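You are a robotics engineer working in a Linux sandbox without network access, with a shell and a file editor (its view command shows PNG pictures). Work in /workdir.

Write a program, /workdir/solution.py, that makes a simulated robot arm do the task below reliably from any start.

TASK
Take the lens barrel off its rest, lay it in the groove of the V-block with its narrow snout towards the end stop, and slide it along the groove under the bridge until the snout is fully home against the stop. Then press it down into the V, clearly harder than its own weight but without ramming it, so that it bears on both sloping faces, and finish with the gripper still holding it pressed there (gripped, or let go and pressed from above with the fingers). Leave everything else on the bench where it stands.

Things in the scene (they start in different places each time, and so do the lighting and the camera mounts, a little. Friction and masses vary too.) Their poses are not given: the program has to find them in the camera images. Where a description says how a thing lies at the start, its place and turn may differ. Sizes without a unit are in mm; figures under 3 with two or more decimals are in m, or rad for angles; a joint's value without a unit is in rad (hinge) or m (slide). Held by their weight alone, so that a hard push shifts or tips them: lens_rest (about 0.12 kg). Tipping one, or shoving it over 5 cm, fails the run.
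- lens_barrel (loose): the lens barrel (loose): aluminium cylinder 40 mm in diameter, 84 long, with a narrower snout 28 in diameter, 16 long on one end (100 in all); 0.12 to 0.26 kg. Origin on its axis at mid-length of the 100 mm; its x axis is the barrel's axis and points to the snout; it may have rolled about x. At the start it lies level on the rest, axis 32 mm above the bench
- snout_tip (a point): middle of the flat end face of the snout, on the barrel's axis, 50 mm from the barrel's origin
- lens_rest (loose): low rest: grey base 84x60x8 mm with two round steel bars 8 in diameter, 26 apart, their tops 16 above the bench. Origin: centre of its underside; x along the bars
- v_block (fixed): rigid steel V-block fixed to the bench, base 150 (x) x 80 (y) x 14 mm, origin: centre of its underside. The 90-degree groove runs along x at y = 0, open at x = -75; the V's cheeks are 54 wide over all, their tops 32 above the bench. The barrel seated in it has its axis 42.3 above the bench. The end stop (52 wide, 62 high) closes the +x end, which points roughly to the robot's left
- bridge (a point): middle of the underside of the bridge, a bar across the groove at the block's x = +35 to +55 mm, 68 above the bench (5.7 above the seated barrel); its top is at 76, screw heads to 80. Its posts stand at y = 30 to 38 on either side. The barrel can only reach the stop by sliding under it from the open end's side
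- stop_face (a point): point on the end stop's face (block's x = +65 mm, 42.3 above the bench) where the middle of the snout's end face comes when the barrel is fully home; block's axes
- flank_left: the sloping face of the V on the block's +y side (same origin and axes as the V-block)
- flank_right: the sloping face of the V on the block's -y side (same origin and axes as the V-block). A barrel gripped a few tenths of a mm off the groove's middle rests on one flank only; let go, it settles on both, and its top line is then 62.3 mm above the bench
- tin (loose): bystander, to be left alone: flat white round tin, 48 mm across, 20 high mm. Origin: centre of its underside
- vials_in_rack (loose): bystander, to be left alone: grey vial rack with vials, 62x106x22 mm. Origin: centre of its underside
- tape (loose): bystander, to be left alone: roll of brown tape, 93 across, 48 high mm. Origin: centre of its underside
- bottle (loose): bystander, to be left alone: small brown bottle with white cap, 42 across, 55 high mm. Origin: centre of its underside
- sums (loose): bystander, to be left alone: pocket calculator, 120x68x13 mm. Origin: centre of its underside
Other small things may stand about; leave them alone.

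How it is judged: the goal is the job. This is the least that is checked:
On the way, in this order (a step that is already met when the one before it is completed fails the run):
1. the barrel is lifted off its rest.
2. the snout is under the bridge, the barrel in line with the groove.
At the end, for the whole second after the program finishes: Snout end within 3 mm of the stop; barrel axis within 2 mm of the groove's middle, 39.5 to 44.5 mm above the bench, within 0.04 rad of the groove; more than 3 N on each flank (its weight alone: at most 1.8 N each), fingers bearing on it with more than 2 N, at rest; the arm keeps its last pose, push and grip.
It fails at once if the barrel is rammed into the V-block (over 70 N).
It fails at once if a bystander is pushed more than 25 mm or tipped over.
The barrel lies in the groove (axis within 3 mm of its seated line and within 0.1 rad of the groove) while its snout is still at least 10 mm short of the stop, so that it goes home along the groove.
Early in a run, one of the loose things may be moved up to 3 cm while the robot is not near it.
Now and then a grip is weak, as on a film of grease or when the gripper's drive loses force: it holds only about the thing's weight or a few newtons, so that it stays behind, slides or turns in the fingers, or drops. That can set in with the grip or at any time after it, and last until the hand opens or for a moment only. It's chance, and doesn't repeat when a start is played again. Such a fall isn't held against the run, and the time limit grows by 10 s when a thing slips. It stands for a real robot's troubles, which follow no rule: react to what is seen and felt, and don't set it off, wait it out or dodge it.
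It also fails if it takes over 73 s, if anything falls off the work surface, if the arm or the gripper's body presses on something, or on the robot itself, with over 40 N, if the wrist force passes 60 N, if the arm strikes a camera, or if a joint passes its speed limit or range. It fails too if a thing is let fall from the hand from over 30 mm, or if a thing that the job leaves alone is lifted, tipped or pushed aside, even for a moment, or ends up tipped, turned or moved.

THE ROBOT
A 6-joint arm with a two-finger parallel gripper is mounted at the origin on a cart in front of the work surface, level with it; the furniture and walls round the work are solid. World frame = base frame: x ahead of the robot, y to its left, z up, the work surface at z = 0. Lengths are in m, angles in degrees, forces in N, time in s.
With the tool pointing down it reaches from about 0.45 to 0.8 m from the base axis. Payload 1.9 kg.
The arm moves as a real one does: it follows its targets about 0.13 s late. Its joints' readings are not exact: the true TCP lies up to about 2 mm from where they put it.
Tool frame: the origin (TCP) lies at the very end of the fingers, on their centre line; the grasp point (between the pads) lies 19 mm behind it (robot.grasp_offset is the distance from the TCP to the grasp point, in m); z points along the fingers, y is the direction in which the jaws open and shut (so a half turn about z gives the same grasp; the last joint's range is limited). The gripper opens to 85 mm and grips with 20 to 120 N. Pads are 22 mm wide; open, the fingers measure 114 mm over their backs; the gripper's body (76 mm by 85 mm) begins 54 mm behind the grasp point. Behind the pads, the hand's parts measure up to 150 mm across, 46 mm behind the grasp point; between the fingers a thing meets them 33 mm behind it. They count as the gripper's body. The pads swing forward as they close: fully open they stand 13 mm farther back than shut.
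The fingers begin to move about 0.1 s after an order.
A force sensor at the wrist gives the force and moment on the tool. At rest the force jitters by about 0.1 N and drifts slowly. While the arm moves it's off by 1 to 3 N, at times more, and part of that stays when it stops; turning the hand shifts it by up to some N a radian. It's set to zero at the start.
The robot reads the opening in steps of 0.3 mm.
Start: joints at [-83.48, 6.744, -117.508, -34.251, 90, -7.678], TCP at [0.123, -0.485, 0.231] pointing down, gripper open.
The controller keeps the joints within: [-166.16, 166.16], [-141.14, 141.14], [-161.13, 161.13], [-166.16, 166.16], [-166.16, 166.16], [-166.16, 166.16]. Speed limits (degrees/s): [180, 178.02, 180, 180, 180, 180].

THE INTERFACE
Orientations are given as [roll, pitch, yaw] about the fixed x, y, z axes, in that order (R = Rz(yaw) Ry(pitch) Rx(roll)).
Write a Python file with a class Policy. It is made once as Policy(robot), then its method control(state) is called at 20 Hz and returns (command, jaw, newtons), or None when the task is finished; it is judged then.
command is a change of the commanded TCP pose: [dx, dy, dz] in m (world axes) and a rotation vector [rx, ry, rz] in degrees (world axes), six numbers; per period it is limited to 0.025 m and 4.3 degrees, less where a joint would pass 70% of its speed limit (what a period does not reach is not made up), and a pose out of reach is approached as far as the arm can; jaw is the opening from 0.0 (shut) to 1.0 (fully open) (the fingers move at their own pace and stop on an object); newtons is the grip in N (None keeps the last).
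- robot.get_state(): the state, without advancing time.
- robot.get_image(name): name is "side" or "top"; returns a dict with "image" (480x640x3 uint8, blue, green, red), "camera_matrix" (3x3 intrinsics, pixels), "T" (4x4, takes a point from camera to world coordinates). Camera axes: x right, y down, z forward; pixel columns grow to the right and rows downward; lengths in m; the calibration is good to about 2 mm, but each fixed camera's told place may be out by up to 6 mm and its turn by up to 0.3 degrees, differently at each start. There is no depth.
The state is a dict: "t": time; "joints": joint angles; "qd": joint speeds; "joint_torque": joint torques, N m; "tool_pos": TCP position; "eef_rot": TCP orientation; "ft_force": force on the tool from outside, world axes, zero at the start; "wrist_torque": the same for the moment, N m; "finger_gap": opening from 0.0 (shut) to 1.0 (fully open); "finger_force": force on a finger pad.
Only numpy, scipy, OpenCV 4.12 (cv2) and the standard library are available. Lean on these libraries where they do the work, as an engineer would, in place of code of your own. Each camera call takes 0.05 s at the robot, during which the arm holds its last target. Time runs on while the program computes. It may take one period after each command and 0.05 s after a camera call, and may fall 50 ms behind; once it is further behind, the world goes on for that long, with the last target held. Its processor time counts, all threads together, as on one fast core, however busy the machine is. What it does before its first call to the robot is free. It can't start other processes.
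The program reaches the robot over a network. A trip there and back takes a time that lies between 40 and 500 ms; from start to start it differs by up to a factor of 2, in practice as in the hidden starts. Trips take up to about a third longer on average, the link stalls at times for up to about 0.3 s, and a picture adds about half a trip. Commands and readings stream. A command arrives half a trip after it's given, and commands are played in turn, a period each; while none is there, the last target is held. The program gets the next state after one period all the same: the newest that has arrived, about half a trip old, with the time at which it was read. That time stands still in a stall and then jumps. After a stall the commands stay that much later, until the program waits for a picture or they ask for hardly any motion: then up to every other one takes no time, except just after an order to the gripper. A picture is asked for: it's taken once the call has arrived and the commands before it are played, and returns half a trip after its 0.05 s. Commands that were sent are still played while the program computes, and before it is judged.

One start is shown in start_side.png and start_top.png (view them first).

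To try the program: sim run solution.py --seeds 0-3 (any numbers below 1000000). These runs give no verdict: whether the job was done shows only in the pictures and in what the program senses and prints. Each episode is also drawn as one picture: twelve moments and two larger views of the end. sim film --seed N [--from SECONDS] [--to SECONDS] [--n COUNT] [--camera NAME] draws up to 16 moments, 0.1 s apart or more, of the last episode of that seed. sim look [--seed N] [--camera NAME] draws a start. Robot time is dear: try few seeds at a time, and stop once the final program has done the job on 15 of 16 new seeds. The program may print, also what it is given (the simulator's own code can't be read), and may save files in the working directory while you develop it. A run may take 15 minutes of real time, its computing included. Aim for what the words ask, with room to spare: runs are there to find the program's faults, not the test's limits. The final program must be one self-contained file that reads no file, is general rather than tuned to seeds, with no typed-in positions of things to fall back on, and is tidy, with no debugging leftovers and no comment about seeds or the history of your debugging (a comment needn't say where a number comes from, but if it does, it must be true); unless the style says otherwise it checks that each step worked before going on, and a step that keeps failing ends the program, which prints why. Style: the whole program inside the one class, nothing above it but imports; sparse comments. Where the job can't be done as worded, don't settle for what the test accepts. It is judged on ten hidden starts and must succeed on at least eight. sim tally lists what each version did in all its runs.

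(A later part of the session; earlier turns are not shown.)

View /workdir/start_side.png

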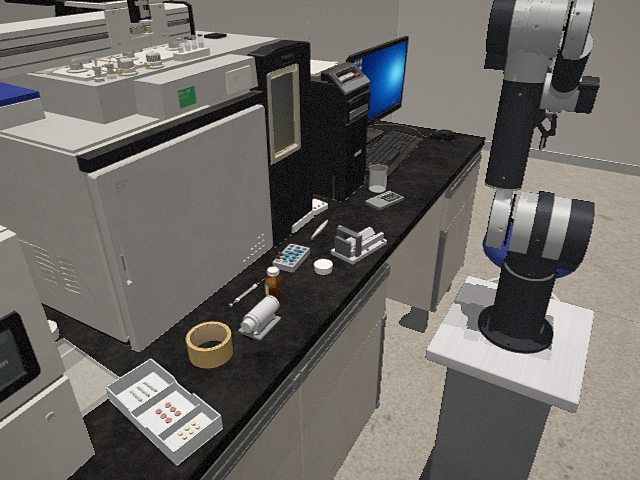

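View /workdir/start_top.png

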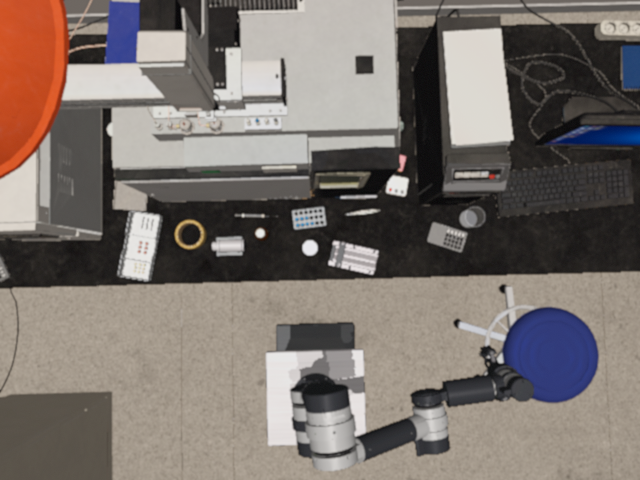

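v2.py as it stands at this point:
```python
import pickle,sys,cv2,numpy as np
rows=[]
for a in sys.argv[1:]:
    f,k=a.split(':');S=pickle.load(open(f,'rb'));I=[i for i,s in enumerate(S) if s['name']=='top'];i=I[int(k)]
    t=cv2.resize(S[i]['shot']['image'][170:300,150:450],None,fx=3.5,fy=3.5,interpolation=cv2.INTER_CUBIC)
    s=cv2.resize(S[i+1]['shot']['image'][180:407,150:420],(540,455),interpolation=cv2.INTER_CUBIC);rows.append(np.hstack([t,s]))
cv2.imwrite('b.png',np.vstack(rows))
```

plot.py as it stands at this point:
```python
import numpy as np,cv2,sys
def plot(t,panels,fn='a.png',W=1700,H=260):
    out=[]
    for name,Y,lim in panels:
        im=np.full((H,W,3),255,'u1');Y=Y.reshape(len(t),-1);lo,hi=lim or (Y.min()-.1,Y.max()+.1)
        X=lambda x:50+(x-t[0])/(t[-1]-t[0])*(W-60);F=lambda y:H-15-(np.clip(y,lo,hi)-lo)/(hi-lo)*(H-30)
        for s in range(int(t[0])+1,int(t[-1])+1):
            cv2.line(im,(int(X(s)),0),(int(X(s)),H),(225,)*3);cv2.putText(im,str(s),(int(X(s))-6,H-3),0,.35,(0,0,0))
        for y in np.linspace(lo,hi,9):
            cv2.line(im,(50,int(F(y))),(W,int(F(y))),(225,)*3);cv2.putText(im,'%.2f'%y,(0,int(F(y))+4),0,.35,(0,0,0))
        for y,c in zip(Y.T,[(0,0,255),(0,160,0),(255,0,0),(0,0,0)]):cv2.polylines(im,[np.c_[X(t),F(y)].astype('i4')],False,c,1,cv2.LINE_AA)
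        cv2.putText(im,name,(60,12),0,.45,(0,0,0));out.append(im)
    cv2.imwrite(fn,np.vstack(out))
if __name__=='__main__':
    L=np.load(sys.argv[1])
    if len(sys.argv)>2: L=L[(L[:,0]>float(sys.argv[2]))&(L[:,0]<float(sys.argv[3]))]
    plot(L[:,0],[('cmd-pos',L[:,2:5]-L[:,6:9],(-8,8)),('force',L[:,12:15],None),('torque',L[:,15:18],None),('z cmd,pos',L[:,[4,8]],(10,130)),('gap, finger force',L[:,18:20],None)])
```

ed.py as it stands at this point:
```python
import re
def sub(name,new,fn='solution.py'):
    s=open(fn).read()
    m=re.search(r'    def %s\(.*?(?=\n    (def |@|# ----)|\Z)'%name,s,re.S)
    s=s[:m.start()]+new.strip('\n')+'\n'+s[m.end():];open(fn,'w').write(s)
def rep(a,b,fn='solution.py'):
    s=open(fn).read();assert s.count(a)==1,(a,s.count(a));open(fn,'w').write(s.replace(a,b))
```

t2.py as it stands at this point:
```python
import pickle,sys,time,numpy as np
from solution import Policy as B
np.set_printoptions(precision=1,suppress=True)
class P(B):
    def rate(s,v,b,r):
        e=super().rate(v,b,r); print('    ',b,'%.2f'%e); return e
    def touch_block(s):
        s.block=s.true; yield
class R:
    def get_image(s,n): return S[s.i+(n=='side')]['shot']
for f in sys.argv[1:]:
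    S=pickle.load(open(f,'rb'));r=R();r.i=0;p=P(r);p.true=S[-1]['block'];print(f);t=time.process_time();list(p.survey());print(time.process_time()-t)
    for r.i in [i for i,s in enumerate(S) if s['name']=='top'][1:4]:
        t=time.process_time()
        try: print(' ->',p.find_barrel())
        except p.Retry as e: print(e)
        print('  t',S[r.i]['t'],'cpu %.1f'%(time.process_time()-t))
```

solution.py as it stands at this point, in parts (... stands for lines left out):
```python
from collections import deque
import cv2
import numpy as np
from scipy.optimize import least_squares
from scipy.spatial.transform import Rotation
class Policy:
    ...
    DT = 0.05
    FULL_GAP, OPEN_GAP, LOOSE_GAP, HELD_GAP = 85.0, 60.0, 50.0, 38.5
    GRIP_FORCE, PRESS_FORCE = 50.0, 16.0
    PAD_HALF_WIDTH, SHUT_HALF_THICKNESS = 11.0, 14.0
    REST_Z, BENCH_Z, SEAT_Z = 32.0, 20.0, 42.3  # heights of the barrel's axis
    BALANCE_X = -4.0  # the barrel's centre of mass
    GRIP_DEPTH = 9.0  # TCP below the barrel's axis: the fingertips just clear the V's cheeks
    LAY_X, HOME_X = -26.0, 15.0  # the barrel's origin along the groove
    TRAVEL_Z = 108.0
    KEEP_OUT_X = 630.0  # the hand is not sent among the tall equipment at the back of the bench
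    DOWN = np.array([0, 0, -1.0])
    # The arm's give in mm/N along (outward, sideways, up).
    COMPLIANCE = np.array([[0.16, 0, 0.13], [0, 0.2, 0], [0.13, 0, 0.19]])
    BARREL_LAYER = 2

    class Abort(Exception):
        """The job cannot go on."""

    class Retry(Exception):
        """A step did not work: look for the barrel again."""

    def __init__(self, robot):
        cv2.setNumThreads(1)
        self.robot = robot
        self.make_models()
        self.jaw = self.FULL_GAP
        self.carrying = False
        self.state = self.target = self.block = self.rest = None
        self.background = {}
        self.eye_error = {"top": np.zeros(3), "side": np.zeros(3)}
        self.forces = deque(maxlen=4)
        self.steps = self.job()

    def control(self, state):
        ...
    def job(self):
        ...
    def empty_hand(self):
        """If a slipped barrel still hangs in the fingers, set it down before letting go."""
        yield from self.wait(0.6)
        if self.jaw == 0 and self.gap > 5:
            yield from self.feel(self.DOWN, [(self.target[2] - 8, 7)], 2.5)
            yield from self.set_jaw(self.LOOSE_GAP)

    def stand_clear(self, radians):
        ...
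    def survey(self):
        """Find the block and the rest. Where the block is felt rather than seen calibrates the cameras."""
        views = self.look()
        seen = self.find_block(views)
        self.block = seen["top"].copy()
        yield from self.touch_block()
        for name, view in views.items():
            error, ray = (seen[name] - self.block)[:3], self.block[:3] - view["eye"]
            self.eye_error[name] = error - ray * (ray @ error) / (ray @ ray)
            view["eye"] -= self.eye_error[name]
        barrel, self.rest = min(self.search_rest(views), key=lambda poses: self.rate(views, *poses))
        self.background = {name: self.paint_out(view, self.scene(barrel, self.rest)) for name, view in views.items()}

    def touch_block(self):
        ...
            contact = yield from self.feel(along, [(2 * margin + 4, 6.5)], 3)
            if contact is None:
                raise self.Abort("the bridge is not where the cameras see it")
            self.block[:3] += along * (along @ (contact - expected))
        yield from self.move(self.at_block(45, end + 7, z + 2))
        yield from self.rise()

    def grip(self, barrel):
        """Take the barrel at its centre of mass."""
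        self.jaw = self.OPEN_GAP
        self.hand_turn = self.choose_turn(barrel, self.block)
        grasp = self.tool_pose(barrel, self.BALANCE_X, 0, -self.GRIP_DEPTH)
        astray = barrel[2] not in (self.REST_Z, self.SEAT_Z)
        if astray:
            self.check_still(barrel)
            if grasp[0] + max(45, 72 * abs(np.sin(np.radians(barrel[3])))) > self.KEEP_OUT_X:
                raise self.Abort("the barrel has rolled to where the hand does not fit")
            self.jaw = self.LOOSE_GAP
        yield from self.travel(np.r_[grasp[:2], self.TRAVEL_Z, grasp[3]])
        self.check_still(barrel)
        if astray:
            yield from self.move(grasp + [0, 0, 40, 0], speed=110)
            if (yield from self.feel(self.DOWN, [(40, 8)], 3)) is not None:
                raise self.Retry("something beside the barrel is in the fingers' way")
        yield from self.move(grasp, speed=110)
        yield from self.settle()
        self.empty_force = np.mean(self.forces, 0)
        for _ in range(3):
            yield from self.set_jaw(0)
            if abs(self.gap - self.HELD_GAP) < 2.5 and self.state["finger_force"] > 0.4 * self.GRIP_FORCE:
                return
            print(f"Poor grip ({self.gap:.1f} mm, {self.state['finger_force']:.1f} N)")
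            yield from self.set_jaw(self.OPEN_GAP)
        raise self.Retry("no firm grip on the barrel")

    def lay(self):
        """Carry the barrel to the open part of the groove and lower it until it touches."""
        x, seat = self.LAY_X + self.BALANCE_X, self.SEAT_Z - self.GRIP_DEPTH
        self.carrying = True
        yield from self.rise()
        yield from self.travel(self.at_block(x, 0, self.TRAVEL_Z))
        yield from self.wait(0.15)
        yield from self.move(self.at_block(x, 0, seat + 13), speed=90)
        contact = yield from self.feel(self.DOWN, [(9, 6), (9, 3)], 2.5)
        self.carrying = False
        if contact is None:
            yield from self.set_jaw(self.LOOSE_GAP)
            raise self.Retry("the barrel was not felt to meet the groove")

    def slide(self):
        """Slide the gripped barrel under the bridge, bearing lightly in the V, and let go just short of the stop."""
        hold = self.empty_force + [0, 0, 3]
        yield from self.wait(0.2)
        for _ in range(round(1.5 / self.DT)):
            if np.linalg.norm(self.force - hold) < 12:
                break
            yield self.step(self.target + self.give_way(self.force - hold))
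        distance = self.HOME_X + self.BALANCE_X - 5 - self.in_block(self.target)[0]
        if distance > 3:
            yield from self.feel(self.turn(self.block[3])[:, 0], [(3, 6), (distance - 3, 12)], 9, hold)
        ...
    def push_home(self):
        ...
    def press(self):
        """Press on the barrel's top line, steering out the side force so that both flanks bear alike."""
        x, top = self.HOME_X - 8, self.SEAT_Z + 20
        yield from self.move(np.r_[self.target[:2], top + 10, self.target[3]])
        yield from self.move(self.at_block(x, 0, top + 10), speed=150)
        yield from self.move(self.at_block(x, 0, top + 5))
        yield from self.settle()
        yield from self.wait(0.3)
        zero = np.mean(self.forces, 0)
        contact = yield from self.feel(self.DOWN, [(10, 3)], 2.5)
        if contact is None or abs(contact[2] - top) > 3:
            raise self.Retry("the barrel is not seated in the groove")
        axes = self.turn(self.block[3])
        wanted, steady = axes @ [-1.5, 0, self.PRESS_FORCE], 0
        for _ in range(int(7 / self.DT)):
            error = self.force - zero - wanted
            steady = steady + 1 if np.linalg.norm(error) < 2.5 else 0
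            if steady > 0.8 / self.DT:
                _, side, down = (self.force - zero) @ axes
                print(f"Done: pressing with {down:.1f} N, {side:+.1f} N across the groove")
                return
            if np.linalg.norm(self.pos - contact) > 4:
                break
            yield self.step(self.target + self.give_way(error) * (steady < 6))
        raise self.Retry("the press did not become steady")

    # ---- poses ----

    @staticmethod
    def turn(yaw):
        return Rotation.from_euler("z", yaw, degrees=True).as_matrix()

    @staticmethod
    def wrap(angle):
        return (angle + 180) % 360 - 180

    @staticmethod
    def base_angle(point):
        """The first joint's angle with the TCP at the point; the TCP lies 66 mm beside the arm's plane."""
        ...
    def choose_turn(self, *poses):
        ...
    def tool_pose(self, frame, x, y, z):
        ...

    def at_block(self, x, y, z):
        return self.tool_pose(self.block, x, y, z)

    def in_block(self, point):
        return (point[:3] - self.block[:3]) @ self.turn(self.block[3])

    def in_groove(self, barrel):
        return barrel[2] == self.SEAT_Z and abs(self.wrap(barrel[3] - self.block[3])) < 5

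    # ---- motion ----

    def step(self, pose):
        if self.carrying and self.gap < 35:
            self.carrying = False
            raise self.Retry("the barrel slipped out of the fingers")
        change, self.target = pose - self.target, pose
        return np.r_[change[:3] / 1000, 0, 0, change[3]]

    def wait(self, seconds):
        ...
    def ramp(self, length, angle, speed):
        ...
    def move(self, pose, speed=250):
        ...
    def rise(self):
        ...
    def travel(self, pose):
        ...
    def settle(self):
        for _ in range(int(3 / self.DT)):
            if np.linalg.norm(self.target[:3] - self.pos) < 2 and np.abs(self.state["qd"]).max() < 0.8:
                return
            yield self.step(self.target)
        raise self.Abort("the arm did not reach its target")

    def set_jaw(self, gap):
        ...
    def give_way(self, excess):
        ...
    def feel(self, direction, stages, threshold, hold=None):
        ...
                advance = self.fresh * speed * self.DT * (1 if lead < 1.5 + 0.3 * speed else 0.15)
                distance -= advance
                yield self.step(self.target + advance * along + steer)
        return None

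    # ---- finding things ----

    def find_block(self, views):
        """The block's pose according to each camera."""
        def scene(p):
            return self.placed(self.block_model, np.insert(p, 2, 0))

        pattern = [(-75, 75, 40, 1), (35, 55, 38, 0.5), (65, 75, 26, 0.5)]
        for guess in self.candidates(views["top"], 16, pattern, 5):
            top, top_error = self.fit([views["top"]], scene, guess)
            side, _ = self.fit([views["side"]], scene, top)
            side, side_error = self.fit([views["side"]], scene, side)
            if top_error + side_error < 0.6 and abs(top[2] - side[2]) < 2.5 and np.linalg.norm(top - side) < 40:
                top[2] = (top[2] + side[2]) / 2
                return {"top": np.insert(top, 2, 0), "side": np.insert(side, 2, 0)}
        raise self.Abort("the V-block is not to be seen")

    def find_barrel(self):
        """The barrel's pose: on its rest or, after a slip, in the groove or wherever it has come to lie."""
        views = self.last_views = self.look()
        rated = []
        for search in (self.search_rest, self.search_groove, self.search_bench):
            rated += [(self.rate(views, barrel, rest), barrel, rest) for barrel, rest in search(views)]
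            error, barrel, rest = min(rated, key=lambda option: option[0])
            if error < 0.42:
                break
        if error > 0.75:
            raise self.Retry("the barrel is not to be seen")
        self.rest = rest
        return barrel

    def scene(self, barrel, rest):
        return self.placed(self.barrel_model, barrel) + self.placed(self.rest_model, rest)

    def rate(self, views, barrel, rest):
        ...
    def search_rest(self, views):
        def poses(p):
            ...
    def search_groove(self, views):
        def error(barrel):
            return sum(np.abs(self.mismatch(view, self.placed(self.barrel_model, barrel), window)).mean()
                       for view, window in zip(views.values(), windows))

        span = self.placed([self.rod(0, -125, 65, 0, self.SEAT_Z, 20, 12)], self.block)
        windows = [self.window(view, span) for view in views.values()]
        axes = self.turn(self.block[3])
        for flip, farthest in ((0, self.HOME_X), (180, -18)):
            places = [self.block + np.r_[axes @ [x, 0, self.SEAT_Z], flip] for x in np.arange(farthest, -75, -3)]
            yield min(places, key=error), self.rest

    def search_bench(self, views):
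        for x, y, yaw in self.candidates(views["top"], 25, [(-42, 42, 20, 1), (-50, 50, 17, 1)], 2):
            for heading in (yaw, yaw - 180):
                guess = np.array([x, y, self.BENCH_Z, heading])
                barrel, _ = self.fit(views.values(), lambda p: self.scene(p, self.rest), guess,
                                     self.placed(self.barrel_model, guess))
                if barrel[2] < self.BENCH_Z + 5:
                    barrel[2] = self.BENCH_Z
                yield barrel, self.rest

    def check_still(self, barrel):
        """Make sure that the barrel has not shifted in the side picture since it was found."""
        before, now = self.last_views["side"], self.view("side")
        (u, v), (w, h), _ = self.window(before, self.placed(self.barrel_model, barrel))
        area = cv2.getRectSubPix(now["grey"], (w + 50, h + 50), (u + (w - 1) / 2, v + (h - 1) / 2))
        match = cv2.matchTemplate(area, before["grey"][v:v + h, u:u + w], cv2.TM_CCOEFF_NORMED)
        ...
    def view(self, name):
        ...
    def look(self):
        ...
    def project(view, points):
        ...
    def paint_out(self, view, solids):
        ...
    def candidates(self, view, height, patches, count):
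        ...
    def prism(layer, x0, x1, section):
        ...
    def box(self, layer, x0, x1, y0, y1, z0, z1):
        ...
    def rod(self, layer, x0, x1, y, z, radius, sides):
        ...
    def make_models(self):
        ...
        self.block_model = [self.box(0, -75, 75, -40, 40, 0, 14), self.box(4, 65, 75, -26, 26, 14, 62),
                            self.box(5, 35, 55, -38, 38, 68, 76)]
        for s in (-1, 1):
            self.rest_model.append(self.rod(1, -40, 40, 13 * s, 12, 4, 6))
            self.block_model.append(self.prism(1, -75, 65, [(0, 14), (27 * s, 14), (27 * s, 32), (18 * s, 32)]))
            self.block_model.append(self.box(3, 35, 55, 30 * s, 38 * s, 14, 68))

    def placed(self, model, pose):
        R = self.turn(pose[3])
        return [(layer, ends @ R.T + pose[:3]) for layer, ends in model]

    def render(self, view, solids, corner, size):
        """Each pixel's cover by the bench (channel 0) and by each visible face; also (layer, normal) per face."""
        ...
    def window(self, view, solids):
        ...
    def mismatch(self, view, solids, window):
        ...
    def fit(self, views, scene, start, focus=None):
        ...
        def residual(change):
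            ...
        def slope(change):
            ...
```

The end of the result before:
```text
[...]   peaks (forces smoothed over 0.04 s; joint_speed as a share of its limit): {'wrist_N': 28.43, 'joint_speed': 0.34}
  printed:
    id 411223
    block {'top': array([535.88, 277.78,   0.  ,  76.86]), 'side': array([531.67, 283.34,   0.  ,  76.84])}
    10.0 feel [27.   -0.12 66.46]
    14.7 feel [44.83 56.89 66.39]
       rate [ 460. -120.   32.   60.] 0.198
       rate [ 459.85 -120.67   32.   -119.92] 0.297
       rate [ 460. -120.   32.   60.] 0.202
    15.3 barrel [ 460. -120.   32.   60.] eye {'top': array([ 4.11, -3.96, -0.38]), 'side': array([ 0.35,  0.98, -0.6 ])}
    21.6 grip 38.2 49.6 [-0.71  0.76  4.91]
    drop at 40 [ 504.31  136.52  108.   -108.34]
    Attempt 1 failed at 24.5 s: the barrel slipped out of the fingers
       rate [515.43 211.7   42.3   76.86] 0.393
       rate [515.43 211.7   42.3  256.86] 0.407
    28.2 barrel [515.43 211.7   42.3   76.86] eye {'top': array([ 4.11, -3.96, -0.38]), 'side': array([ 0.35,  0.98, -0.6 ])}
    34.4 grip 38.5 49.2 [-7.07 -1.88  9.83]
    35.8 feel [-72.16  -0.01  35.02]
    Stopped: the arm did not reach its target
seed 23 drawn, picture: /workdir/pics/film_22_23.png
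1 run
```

```bash
cd /workdir; for i in 421862 426913 427945 411223; do cp data/r$i.pkl keep/b_r$i.pkl; done; python3 v2.py data/r426913.pkl:3 data/r427945.pkl:2 data/r411223.pkl:2; python3 plot.py data/log427945.npy 30 40; cp a.png c.png; python3 plot.py data/log411223.npy 32 42
```

View /workdir/b.png

View /workdir/c.png

View /workdir/a.png

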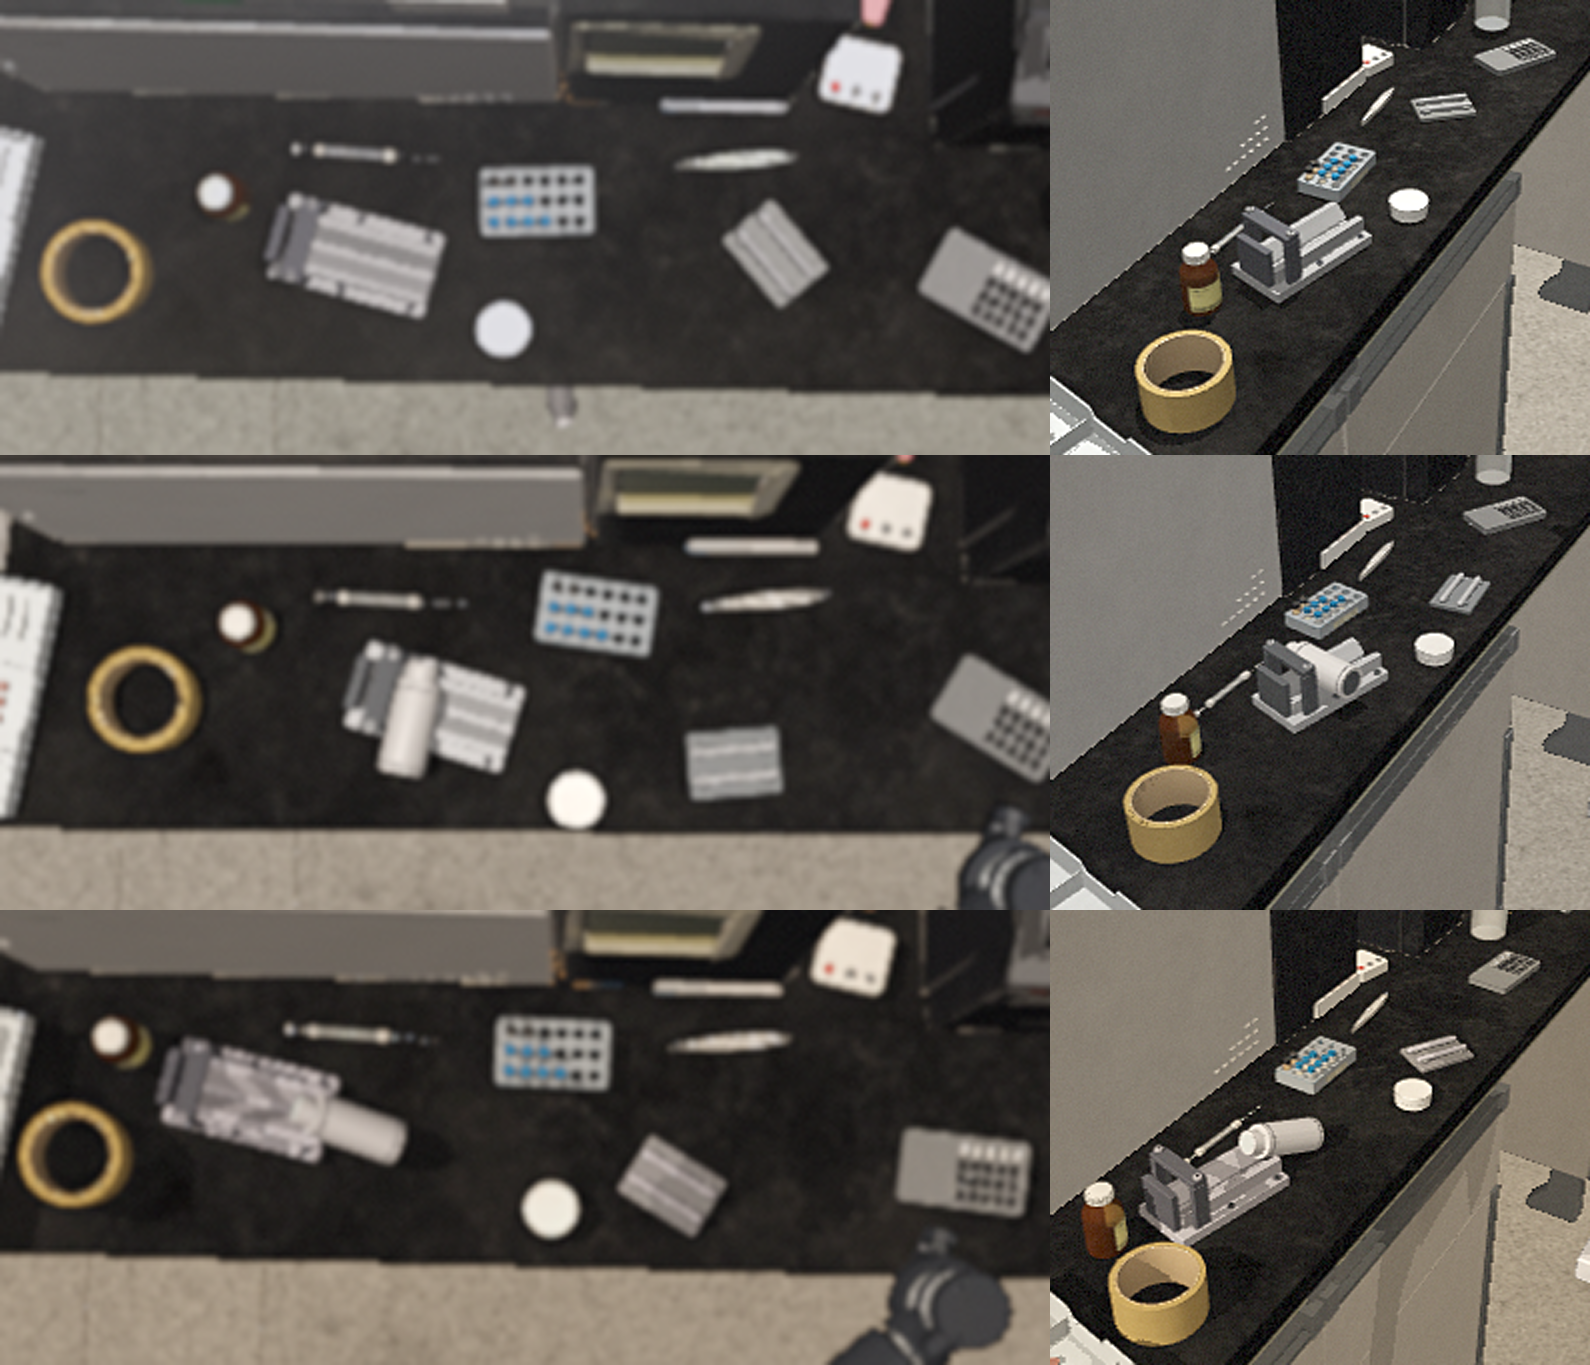

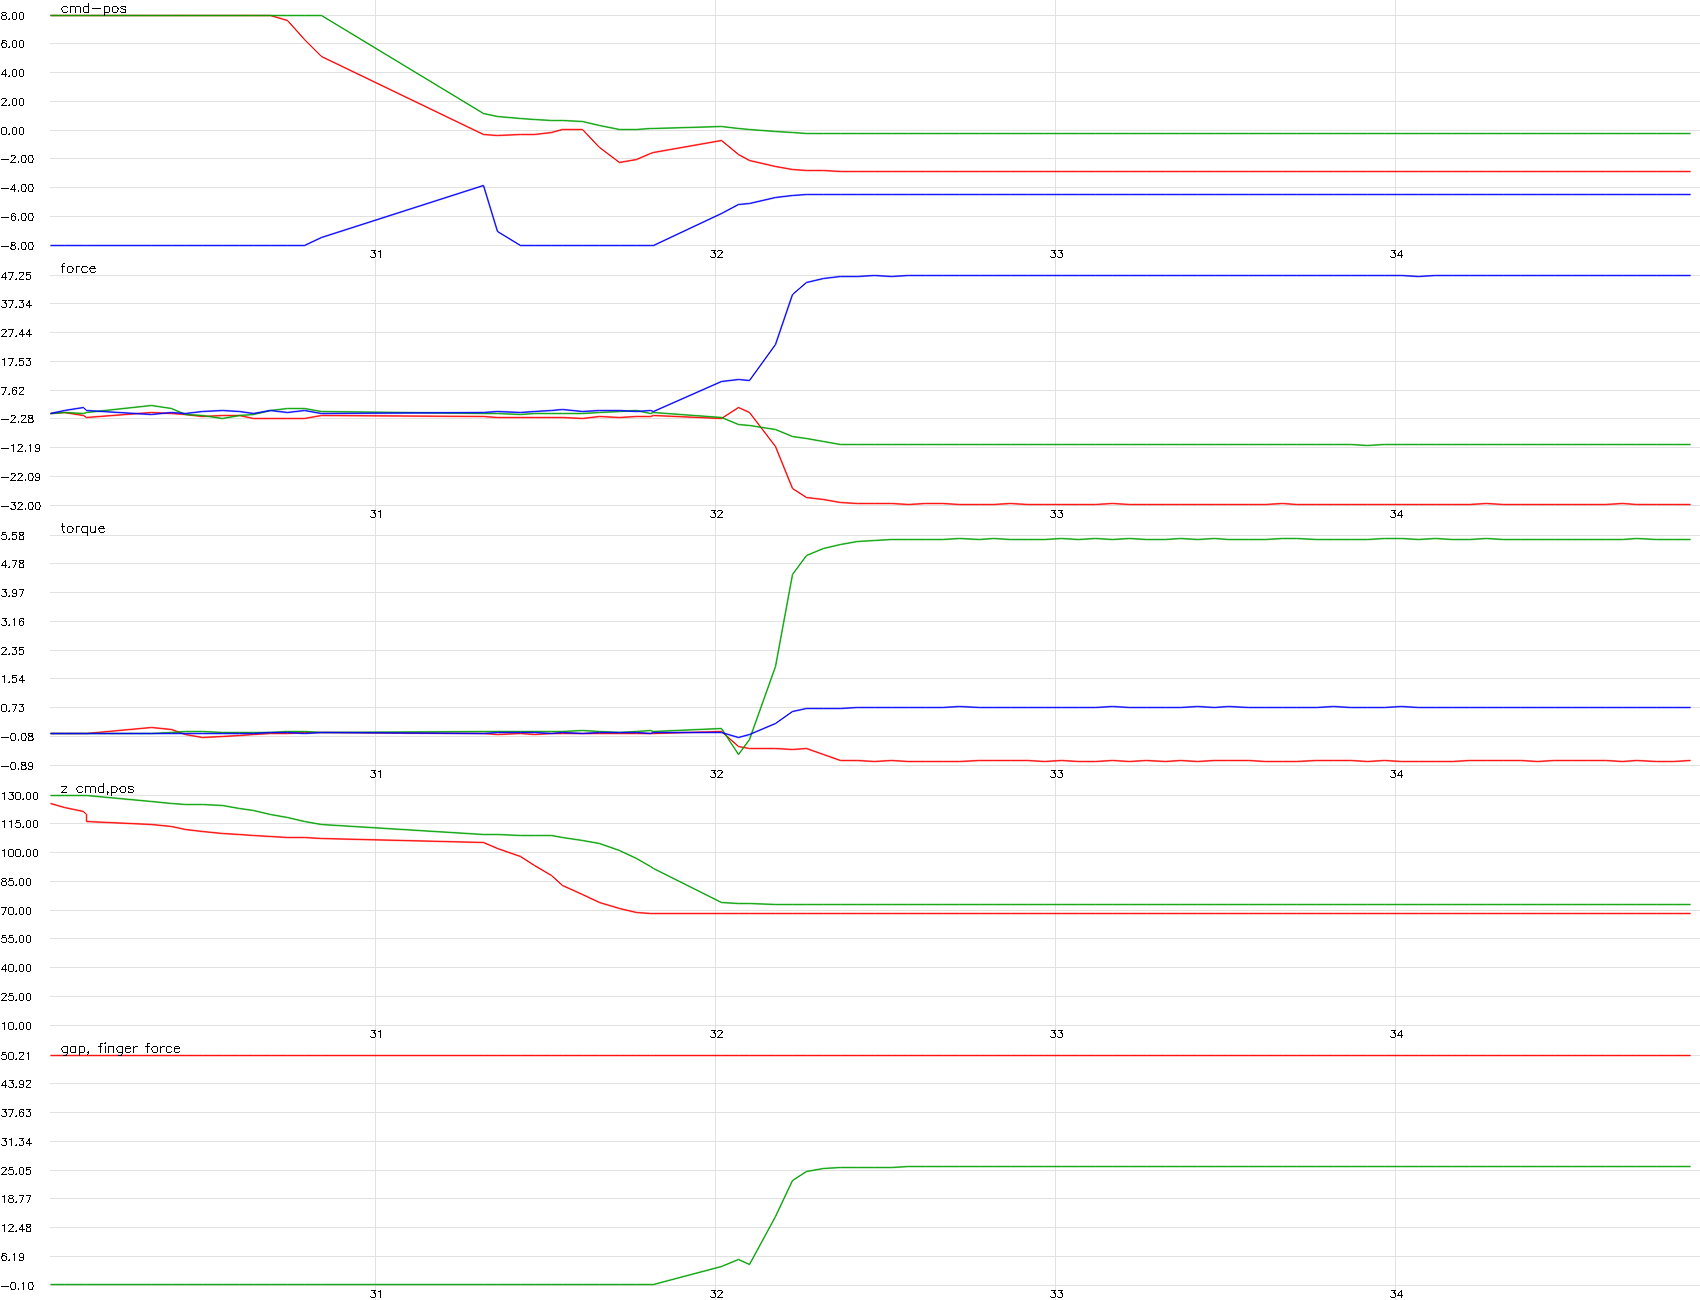

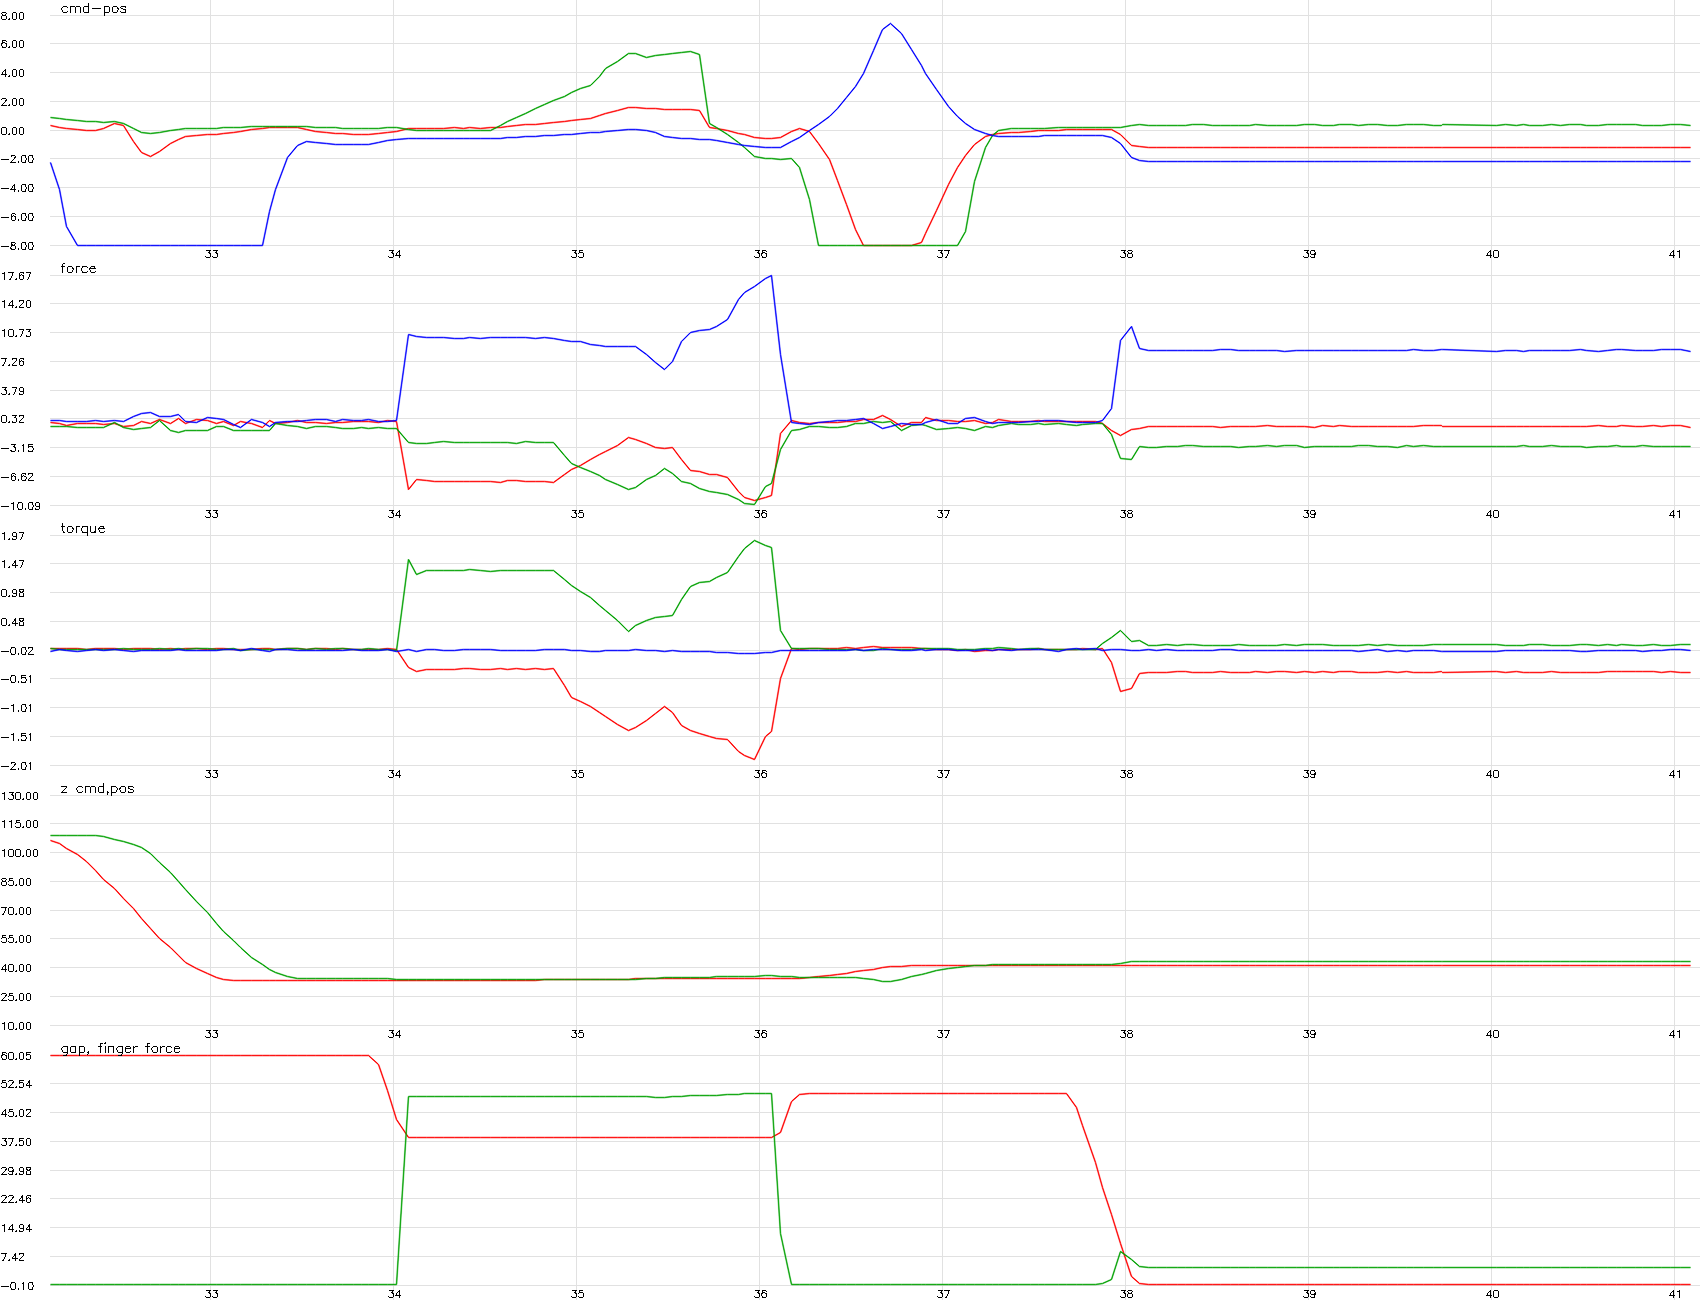

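```bash
cd /workdir; python3 - <<'E'
from ed import *
rep("class Retry(Exception):","class Retry(Abort):")
rep('raise self.Abort("the arm did not reach its target")','raise self.Retry("the arm did not reach its target")')
rep("self.carrying = False\n        self.state","self.carrying = self.askew = False\n        self.state")
sub('grip','''
    def grip(self, barrel):
        """Take the barrel at its centre of mass."""
        self.hand_turn = self.choose_turn(barrel, self.block)
        grasp = self.tool_pose(barrel, self.BALANCE_X, 0, -self.GRIP_DEPTH)
        self.askew = barrel[2] not in (self.REST_Z, self.SEAT_Z)
        self.jaw = self.LOOSE_GAP if self.askew else self.OPEN_GAP
        if self.askew:
            self.check_still(barrel)
            if grasp[0] + max(45, 72 * abs(np.sin(np.radians(barrel[3])))) > self.KEEP_OUT_X:
                raise self.Abort("the barrel has rolled to where the hand does not fit")
        yield from self.travel(np.r_[grasp[:2], self.TRAVEL_Z, grasp[3]])
        self.check_still(barrel)
        if self.askew:
            yield from self.move(np.r_[grasp[:2], 82, grasp[3]])
            yield from self.creep_down(grasp[2])
        yield from self.move(grasp, speed=110)
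        yield from self.close_hand()

    def creep_down(self, z):
        if (yield from self.feel(self.DOWN, [(self.target[2] - z, 9)], 3)) is not None:
            raise self.Retry("something beside the barrel is in the fingers' way")

    def close_hand(self):
        yield from self.settle()
        self.empty_force, opening = np.mean(self.forces, 0), self.jaw
        for _ in range(3):
            yield from self.set_jaw(0)
            if abs(self.gap - self.HELD_GAP) < 2.5 and self.state["finger_force"] > 0.7 * self.GRIP_FORCE:
                return
            print(f"Poor grip ({self.gap:.1f} mm, {self.state['finger_force']:.1f} N)")
            yield from self.set_jaw(opening)
        raise self.Retry("no firm grip on the barrel")
''')
sub('lay','''
    def lay(self):
        """Carry the barrel to the open part of the groove and lower it until it touches."""
        x, seat = self.LAY_X + self.BALANCE_X, self.SEAT_Z - self.GRIP_DEPTH
        self.carrying = True
        yield from self.rise()
        yield from self.travel(self.at_block(x, 0, self.TRAVEL_Z))
        yield from self.wait(0.15)
        clearance = 28 if self.askew else 13
        yield from self.move(self.at_block(x, 0, seat + clearance), speed=90)
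        contact = yield from self.feel(self.DOWN, [(clearance - 4, 6), (9, 3)], 2.5)
        self.carrying = False
        if contact is None:
            raise self.Retry("the barrel was not felt to meet the groove")
        if contact[2] > seat + 4:
            print("The barrel sits askew in the fingers: letting it settle in the groove")
            yield from self.set_jaw(self.LOOSE_GAP)
            yield from self.creep_down(seat + 1)
            yield from self.close_hand()
''')
rep("""        yield from self.wait(0.6)
""","""        self.carrying = False
        yield from self.wait(0.6)
""")
rep("""        if self.carrying and self.gap < 35:
            self.carrying = False
            raise self.Retry("the barrel slipped out of the fingers")
""","""        if self.carrying:
            if self.gap < self.HELD_GAP - 3.5:
                raise self.Retry("the barrel slipped out of the fingers")
            self.askew |= self.gap < self.HELD_GAP - 0.8 or self.state["finger_force"] < 0.7 * self.GRIP_FORCE
""")
sub('placed','''
    def placed(model, pose):
        """The model at (x, y, z, yaw), with a pitch as the optional fifth number."""
        R = Rotation.from_euler("ZY", np.r_[pose, 0][3:5], degrees=True).as_matrix()
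        return [(layer, ends @ R.T + pose[:3]) for layer, ends in model]
''')
rep("    def placed(","    @staticmethod\n    def placed(")
sub('search_bench','''
    def search_bench(self, views):
        for x, y, yaw in self.candidates(views["top"], 25, [(-42, 42, 20, 1), (-50, 50, 17, 1)], 2):
            for heading in (yaw, yaw - 180):
                barrel = np.array([x, y, self.BENCH_Z + 5, heading, 0])
                for _ in range(2):
                    barrel, _ = self.fit(views.values(), lambda p: self.scene(p, self.rest), barrel,
                                         self.placed(self.barrel_model, barrel))
                barrel[2] = max(barrel[2], self.BENCH_Z)
                yield barrel, self.rest
''')
rep("""        for search in (self.search_rest, self.search_groove, self.search_bench):""","""        for search, convincing in ((self.search_rest, 0.45), (self.search_groove, 0.2), (self.search_bench, 0)):""")
rep("if error < 0.42:","if error < convincing:")
rep("""        self.rest = rest
        return barrel
""","""        self.rest = rest
        x, y, z = self.in_block(barrel)
        if np.hypot(y, z - self.SEAT_Z) < 4 and abs(self.wrap(barrel[3] - self.block[3])) < 5 and x > -70:
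            return self.seated(min(x, self.HOME_X))
        return barrel[:4]
""")
rep("""        axes = self.turn(self.block[3])
        for flip""","        for flip")
rep("""            places = [self.block + np.r_[axes @ [x, 0, self.SEAT_Z], flip] for x in np.arange(farthest, -75, -3)]
            yield min(places, key=error), self.rest""","""            yield min((self.seated(x, flip) for x in np.arange(farthest, -68, -3)), key=error), self.rest""")
rep("    def in_groove(","""    def seated(self, x, flip=0):
        return self.block + np.r_[x * self.turn(self.block[3])[:2, 0], self.SEAT_Z, flip]

    def in_groove(""")
sub('find_block','''
    def find_block(self, views):
        """The block's pose according to each camera."""
        def scene(p):
            return self.placed(self.block_model, np.insert(p, 2, 0))

        pattern, fits = [(-75, 75, 40, 1), (35, 55, 38, 0.5), (65, 75, 26, 0.5)], []
        for rank, guess in enumerate(self.candidates(views["top"], 16, pattern, 3)):
            top, top_error = self.fit([views["top"]], scene, guess)
            side, _ = self.fit([views["side"]], scene, top)
            side, side_error = self.fit([views["side"]], scene, side)
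            fits.append((top_error + side_error + 0.05 * rank, top, side))
        error, top, side = min(fits, key=lambda option: option[0])
        if error > 0.75:
            raise self.Abort("the V-block is not to be seen")
        top[2] += np.clip((side[2] - top[2]) / 2, -0.3, 0.3)
        return {"top": np.insert(top, 2, 0), "side": np.insert(side, 2, 0)}
''')
E
export OPENBLAS_NUM_THREADS=1; python3 t2.py keep/b_r411223.pkl keep/b_r427945.pkl keep/a_r427945.pkl
cat > t4.py <<'E'
import pickle,cv2,numpy as np
from solution import Policy
np.set_printoptions(precision=2,suppress=True)
S=pickle.load(open('keep/b_r427945.pkl','rb'))
class R:
    def get_image(s,n): return {**S[0]['shot'],'image':im}
for k in range(4,28):
    im=cv2.imread('pics/look_%d.png'%k);p=Policy(R());v={'top':p.view('top')}
    c=p.candidates(v['top'],16,[(-75, 75, 40, 1), (35, 55, 38, 0.5), (65, 75, 26, 0.5)],1)
    o=list(p.search_rest(v));print(k+16,c[0],o[0][0],np.array([p.rate(v,*q)**2 for q in o]))
E
python3 t4.py
```

```text
keep/b_r411223.pkl
     [ 460. -120.   32.   60.] 0.20
     [ 459.8 -120.7   32.  -119.9] 0.30
     [ 564.  -512.9   32.   105. ] 0.94
     [ 567.1 -524.2   32.   -73.9] 0.94
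1.790977461
     [ 460. -120.   32.   60.] 0.20
 -> [ 460. -120.   32.   60.]
  t 15.3083 cpu 0.4
     [ 464.  -110.3   32.    59.1] 2.58
     [516.8 217.5  42.3  76.9] 0.40
     [516.8 217.5  42.3 256.9] 0.41
     [507.7 188.9  35.3  73.1 -19.8] 0.09
     [ 506.   184.8   33.8 -107.8   18. ] 0.15
     [ 463.  -115.7   26.1   35.2    4.2] 2.09
     [ 458.6 -114.9   27.9 -144.1    5.6] 2.14
 -> [507.7 188.9  35.3  73.1]
  t 28.2167 cpu 2.5
keep/b_r427945.pkl
     [ 445.9 -136.2   32.    95.3] 0.16
     [ 446.  -137.1   32.   -84.9] 0.28
     [ 563.2 -514.1   32.   108.8] 0.93
     [ 568.6 -524.8   32.   -73.5] 0.96
1.9581203480000005
     [ 445.9 -136.2   32.    95.3] 0.16
 -> [ 445.9 -136.2   32.    95.3]
  t 13.3583 cpu 0.4
     [ 444.9 -130.6   32.    94.8] 4.51
     [497.1 138.5  42.3  73.2] 1.11
     [491.9 121.3  42.3 253.2] 1.04
     [ 440.7 -132.9   20.   117.5  -28. ] 2.37
     [ 444.7 -131.    20.   -63.7   28.4] 2.40
     [482.8 156.8  39.2 163.6  13.2] 0.43
     [484.8 156.6  49.5 -14.4  -2.2] 0.31
 -> [484.8 156.6  49.5 -14.4]
  t 26.2083 cpu 2.8
keep/a_r427945.pkl
     [ 445.9 -136.1   32.    95.4] 0.16
     [ 446.  -137.3   32.   -84.9] 0.28
     [ 565.6 -513.1   32.   105. ] 0.95
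     [ 568.8 -524.8   32.   -74.5] 0.96
1.9251926400000006
     [ 445.9 -136.4   32.    95.2] 0.16
 -> [ 445.9 -136.4   32.    95.2]
  t 12.4667 cpu 0.4
     [ 445.  -131.7   32.    94.9] 4.54
     [496.2 135.7  42.3  73.2] 27.71
     [491.  118.4  42.3 253.2] 24.18
     [406.5 316.4  20.    5.9  -0.7] 0.15
     [ 403.6  316.7   20.  -177.6   -3.9] 0.22
     [ 440.3 -132.4   20.   118.9  -28.6] 2.39
     [ 445.5 -133.1   24.8  -63.7   23.6] 2.57
 -> [406.5 316.4  20.    5.9]
  t 24.3417 cpu 2.7
     [ 445.1 -131.7   32.    94.9] 4.53
     [496.2 135.7  42.3  73.2] 28.58
     [491.  118.4  42.3 253.2] 25.93
     [399.1 346.6  21.6   5.5  -0.4] 0.10
     [ 395.5  347.3   22.6 -178.5   -5.4] 0.19
     [ 440.3 -132.4   20.   117.2  -28.8] 2.37
     [ 445.9 -133.2   24.4  -63.6   23.7] 2.54
 -> [399.1 346.6  21.6   5.5]
  t 28.1583 cpu 2.6
20 [ 469. -183.   90.] [528.   162.7   32.   111.83] [0.21 0.32 1.21 1.17]
21 [499. 213.  70.] [ 500.91 -175.52   32.     40.15] [0.29 0.35 1.26 1.2 ]
22 [ 469. -117.   90.] [477.67 199.36  32.    88.62] [0.24 0.37 1.23 1.2 ]
23 [559. 312.  80.] [481.09 -85.35  32.    58.87] [0.23 0.35 1.3  1.26]
24 [ 535. -252.   90.] [489.7  128.42  32.    77.33] [0.4  0.52 0.92 0.85]
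25 [499. 270.  80.] [ 544.71 -147.     32.     99.27] [0.16 0.31 1.24 1.21]
26 [520. 129. 100.] [ 515.93 -184.01   32.     61.68] [0.2  0.37 1.24 1.19]
27 [517. -81.  80.] [533.26 250.21  32.    84.95] [0.25 0.37 1.26 1.19]
28 [511. 216.  80.] [521.83 -91.79  32.   134.3 ] [0.29 0.4  1.23 1.2 ]
29 [463. 207.  80.] [ 488.59 -301.76   32.     99.74] [0.19 0.35 1.23 1.22]
30 [502. 201.  90.] [ 543.77 -249.39   32.     62.35] [0.25 0.31 1.25 1.16]
31 [ 472. -330.   90.] [527.12 113.52  32.    58.66] [0.35 0.45 1.24 1.18]
32 [445.  -9.  80.] [512.8  320.17  32.    88.45] [0.32 0.42 1.21 1.18]
33 [ 475. -180.   80.] [519.55 134.78  32.   105.09] [0.2  0.36 1.24 1.2 ]
34 [481. 180. 100.] [ 514.56 -228.86   32.     85.84] [0.29 0.39 1.22 1.18]
35 [ 469. -147.  110.] [484.58 129.04  32.   108.87] [0.18 0.32 1.2  1.19]
36 [463. 111.  90.] [ 454.55 -275.58   32.     88.11] [0.22 0.37 1.21 1.17]
37 [ 439. -132.  100.] [489.66 105.61  32.    67.13] [0.21 0.35 1.21 1.18]
38 [436. 108.  90.] [ 485.43 -147.52   32.     86.32] [0.23 0.36 1.19 1.17]
39 [ 496. -213.   80.] [530.54 221.92  32.    55.87] [0.27 0.4  0.98 0.92]
40 [ 493. -135.   70.] [489.12 148.2   32.    63.63] [0.23 0.34 1.21 1.19]
41 [487. 171. 100.] [ 438.79 -167.51   32.    107.76] [0.18 0.31 1.13 1.16]
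42 [469. 231. 100.] [484.84 -82.    32.   123.85] [0.27 0.39 1.24 1.2 ]
43 [481. 183. 100.] [ 520.26 -313.87   32.     71.32] [0.23 0.44 1.22 1.19]
```

```bash
cd /workdir; sed -i 's/+.5; print/+.2; print/' drop.py; t(){ (cat solution.py hook.py drop.py; echo "K=$2") > dev2.py; sim run dev2.py --seeds $1; }; t 23 40; t 38 48; t 26 7
```

```text
seed 23: stopped at 73.00 s: out of time (73.0 s, 5.63 s of it while the program computed)
  peaks (forces smoothed over 0.04 s; joint_speed as a share of its limit): {'wrist_N': 29.45, 'joint_speed': 0.34}
  printed:
    id 411223
    block {'top': array([535.88, 277.78,   0.  ,  76.86]), 'side': array([531.67, 283.34,   0.  ,  76.84])}
    10.2 feel [26.96 -0.1  66.51]
    14.9 feel [44.84 56.89 66.39]
       rate [ 460.07 -120.32   32.     60.13] 0.191
       rate [ 459.84 -121.68   32.   -119.4 ] 0.283
       rate [ 460.13 -120.31   32.     60.39] 0.193
    15.5 barrel [ 460.13 -120.31   32.     60.39] eye {'top': array([ 4.11, -3.93, -0.38]), 'side': array([ 0.37,  1.01, -0.62])}
    21.9 grip 38.2 49.7 [-1.03  0.78  4.46]
    drop at 40 [ 504.35  136.4   108.   -108.22]
    Attempt 1 failed at 24.6 s: the barrel slipped out of the fingers
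       rate [516.79 217.5   42.3   76.86] 0.400
       rate [516.79 217.5   42.3  256.86] 0.414
       rate [507.8  189.02  35.34  73.46 -19.99] 0.091
       rate [ 506.09  184.88   33.85 -107.37   18.39] 0.157
    28.2 barrel [507.8  189.02  35.34  73.46] eye {'top': array([ 4.11, -3.93, -0.38]), 'side': array([ 0.37,  1.01, -0.62])}
    41.2 feel None
    42.3 grip 37.9 52.6 [ 2.8  -1.22  2.01]
    48.0 feel [-30.09  -0.12  48.87]
    The barrel sits askew in the fingers: letting it settle in the groove
    48.5 feel [-29.93  -0.37  47.77]
    Attempt 2 failed at 48.5 s: something beside the barrel is in the fingers' way
       rate [526.34 258.4   42.3   76.86] 0.231
       rate [524.97 252.56  42.3  256.86] 0.272
       rate [527.05 257.97  40.52  76.3   -0.13] 0.216
       rate [ 524.74  253.55   41.79 -101.56    1.83] 0.261
    53.1 barrel [526.28 258.15  42.3   76.86] eye {'top': array([ 4.11, -3.93, -0.38]), 'side': array([ 0.37,  1.01, -0.62])}
    61.7 grip 38.2 50.8 [-5.88 -1.75  7.61]
    65.1 feel None
    69.6 feel [-45.93  -0.15  41.47]
    Barrel against the stop, -0.1 mm from where it was expected
seed 23 drawn, picture: /workdir/pics/film_23_23.png
1 run
seed 38: stopped at 73.00 s: out of time (73.0 s, 4.65 s of it while the program computed)
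  peaks (forces smoothed over 0.04 s; joint_speed as a share of its limit): {'wrist_N': 19.16, 'joint_speed': 0.38}
  printed:
    id 411113
    block {'top': array([443.97, 107.55,   0.  ,  94.39]), 'side': array([436.79, 101.44,   0.  ,  94.19])}
    8.6 feel [21.44 -0.02 66.51]
    12.7 feel [44.8  58.93 66.38]
       rate [ 487.14 -152.28   32.     86.15] 0.168
       rate [ 487.1  -153.8    32.    -94.14] 0.306
       rate [ 487.11 -152.5    32.     86.71] 0.365
    13.3 barrel [ 487.11 -152.5    32.     86.71] eye {'top': array([6.71, 3.06, 0.35]), 'side': array([-1.25, -1.75,  1.12])}
    Attempt 1 failed at 16.2 s: the barrel has moved
       rate [ 487.18 -152.38   32.     86.42] 0.173
    19.0 barrel [ 487.18 -152.38   32.     86.42] eye {'top': array([6.71, 3.06, 0.35]), 'side': array([-1.25, -1.75,  1.12])}
    23.8 grip 38.2 49.7 [-0.99 -0.02  3.37]
    drop at 48 [439.55  74.55 105.21 -85.61]
    Attempt 2 failed at 26.8 s: the barrel slipped out of the fingers
       rate [438.4   89.51  42.3   94.39] 0.339
       rate [439.09  80.54  42.3  274.39] 0.359
       rate [438.57  88.47  41.3   94.84  -0.62] 0.342
       rate [437.38  83.37  45.8  -84.08   4.16] 0.330
    30.6 barrel [437.38  83.37  45.8  -84.08] eye {'top': array([6.71, 3.06, 0.35]), 'side': array([-1.25, -1.75,  1.12])}
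    44.6 feel None
    45.7 grip 37.9 54.6 [3.02 0.28 1.02]
    57.1 feel [-30.27   0.01  36.31]
    61.5 feel None
    66.4 feel [-45.86   0.03  41.54]
    Barrel against the stop, -0.1 mm from where it was expected
    70.9 feel [ 6.9  -0.11 62.57]
seed 38 drawn, picture: /workdir/pics/film_24_38.png
1 run
seed 26: ran (53.93 s, 1.94 s of it while the program computed)
  peaks (forces smoothed over 0.04 s; joint_speed as a share of its limit): {'wrist_N': 19.25, 'joint_speed': 0.29}
  printed:
    id 406843
    block {'top': array([512.34, 114.31,   0.  ,  97.1 ]), 'side': array([514.81, 114.8 ,   0.  ,  97.33])}
    8.4 feel [19.59 -0.01 66.52]
    14.0 feel [44.78 48.39 66.36]
       rate [ 507.04 -205.59   32.     61.15] 0.151
       rate [ 506.49 -206.23   32.   -119.08] 0.310
       rate [ 506.79 -205.55   32.     61.17] 0.155
    14.6 barrel [ 506.79 -205.55   32.     61.17] eye {'top': array([-4.13,  3.92,  0.08]), 'side': array([ 0.03,  2.  , -2.19])}
    20.5 grip 38.2 50.2 [-1.37  1.28  5.14]
    drop at 7 [ 504.86 -209.05   46.21 -118.83]
    Attempt 1 failed at 21.5 s: the barrel slipped out of the fingers
       rate [ 501.02 -210.99   32.     59.19] 0.149
    23.9 barrel [ 501.02 -210.99   32.     59.19] eye {'top': array([-4.13,  3.92,  0.08]), 'side': array([ 0.03,  2.  , -2.19])}
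    28.9 grip 38.2 50.2 [-1.51  1.74  5.26]
    35.9 feel [-30.3   -0.05  34.79]
    39.8 feel None
    44.4 feel [-45.85   0.09  41.6 ]
    Barrel against the stop, -0.2 mm from where it was expected
    49.0 feel [ 6.99 -0.05 62.63]
    Done: pressing with 16.5 N, +1.1 N across the groove
seed 26 drawn, picture: /workdir/pics/film_25_26.png
1 run
```

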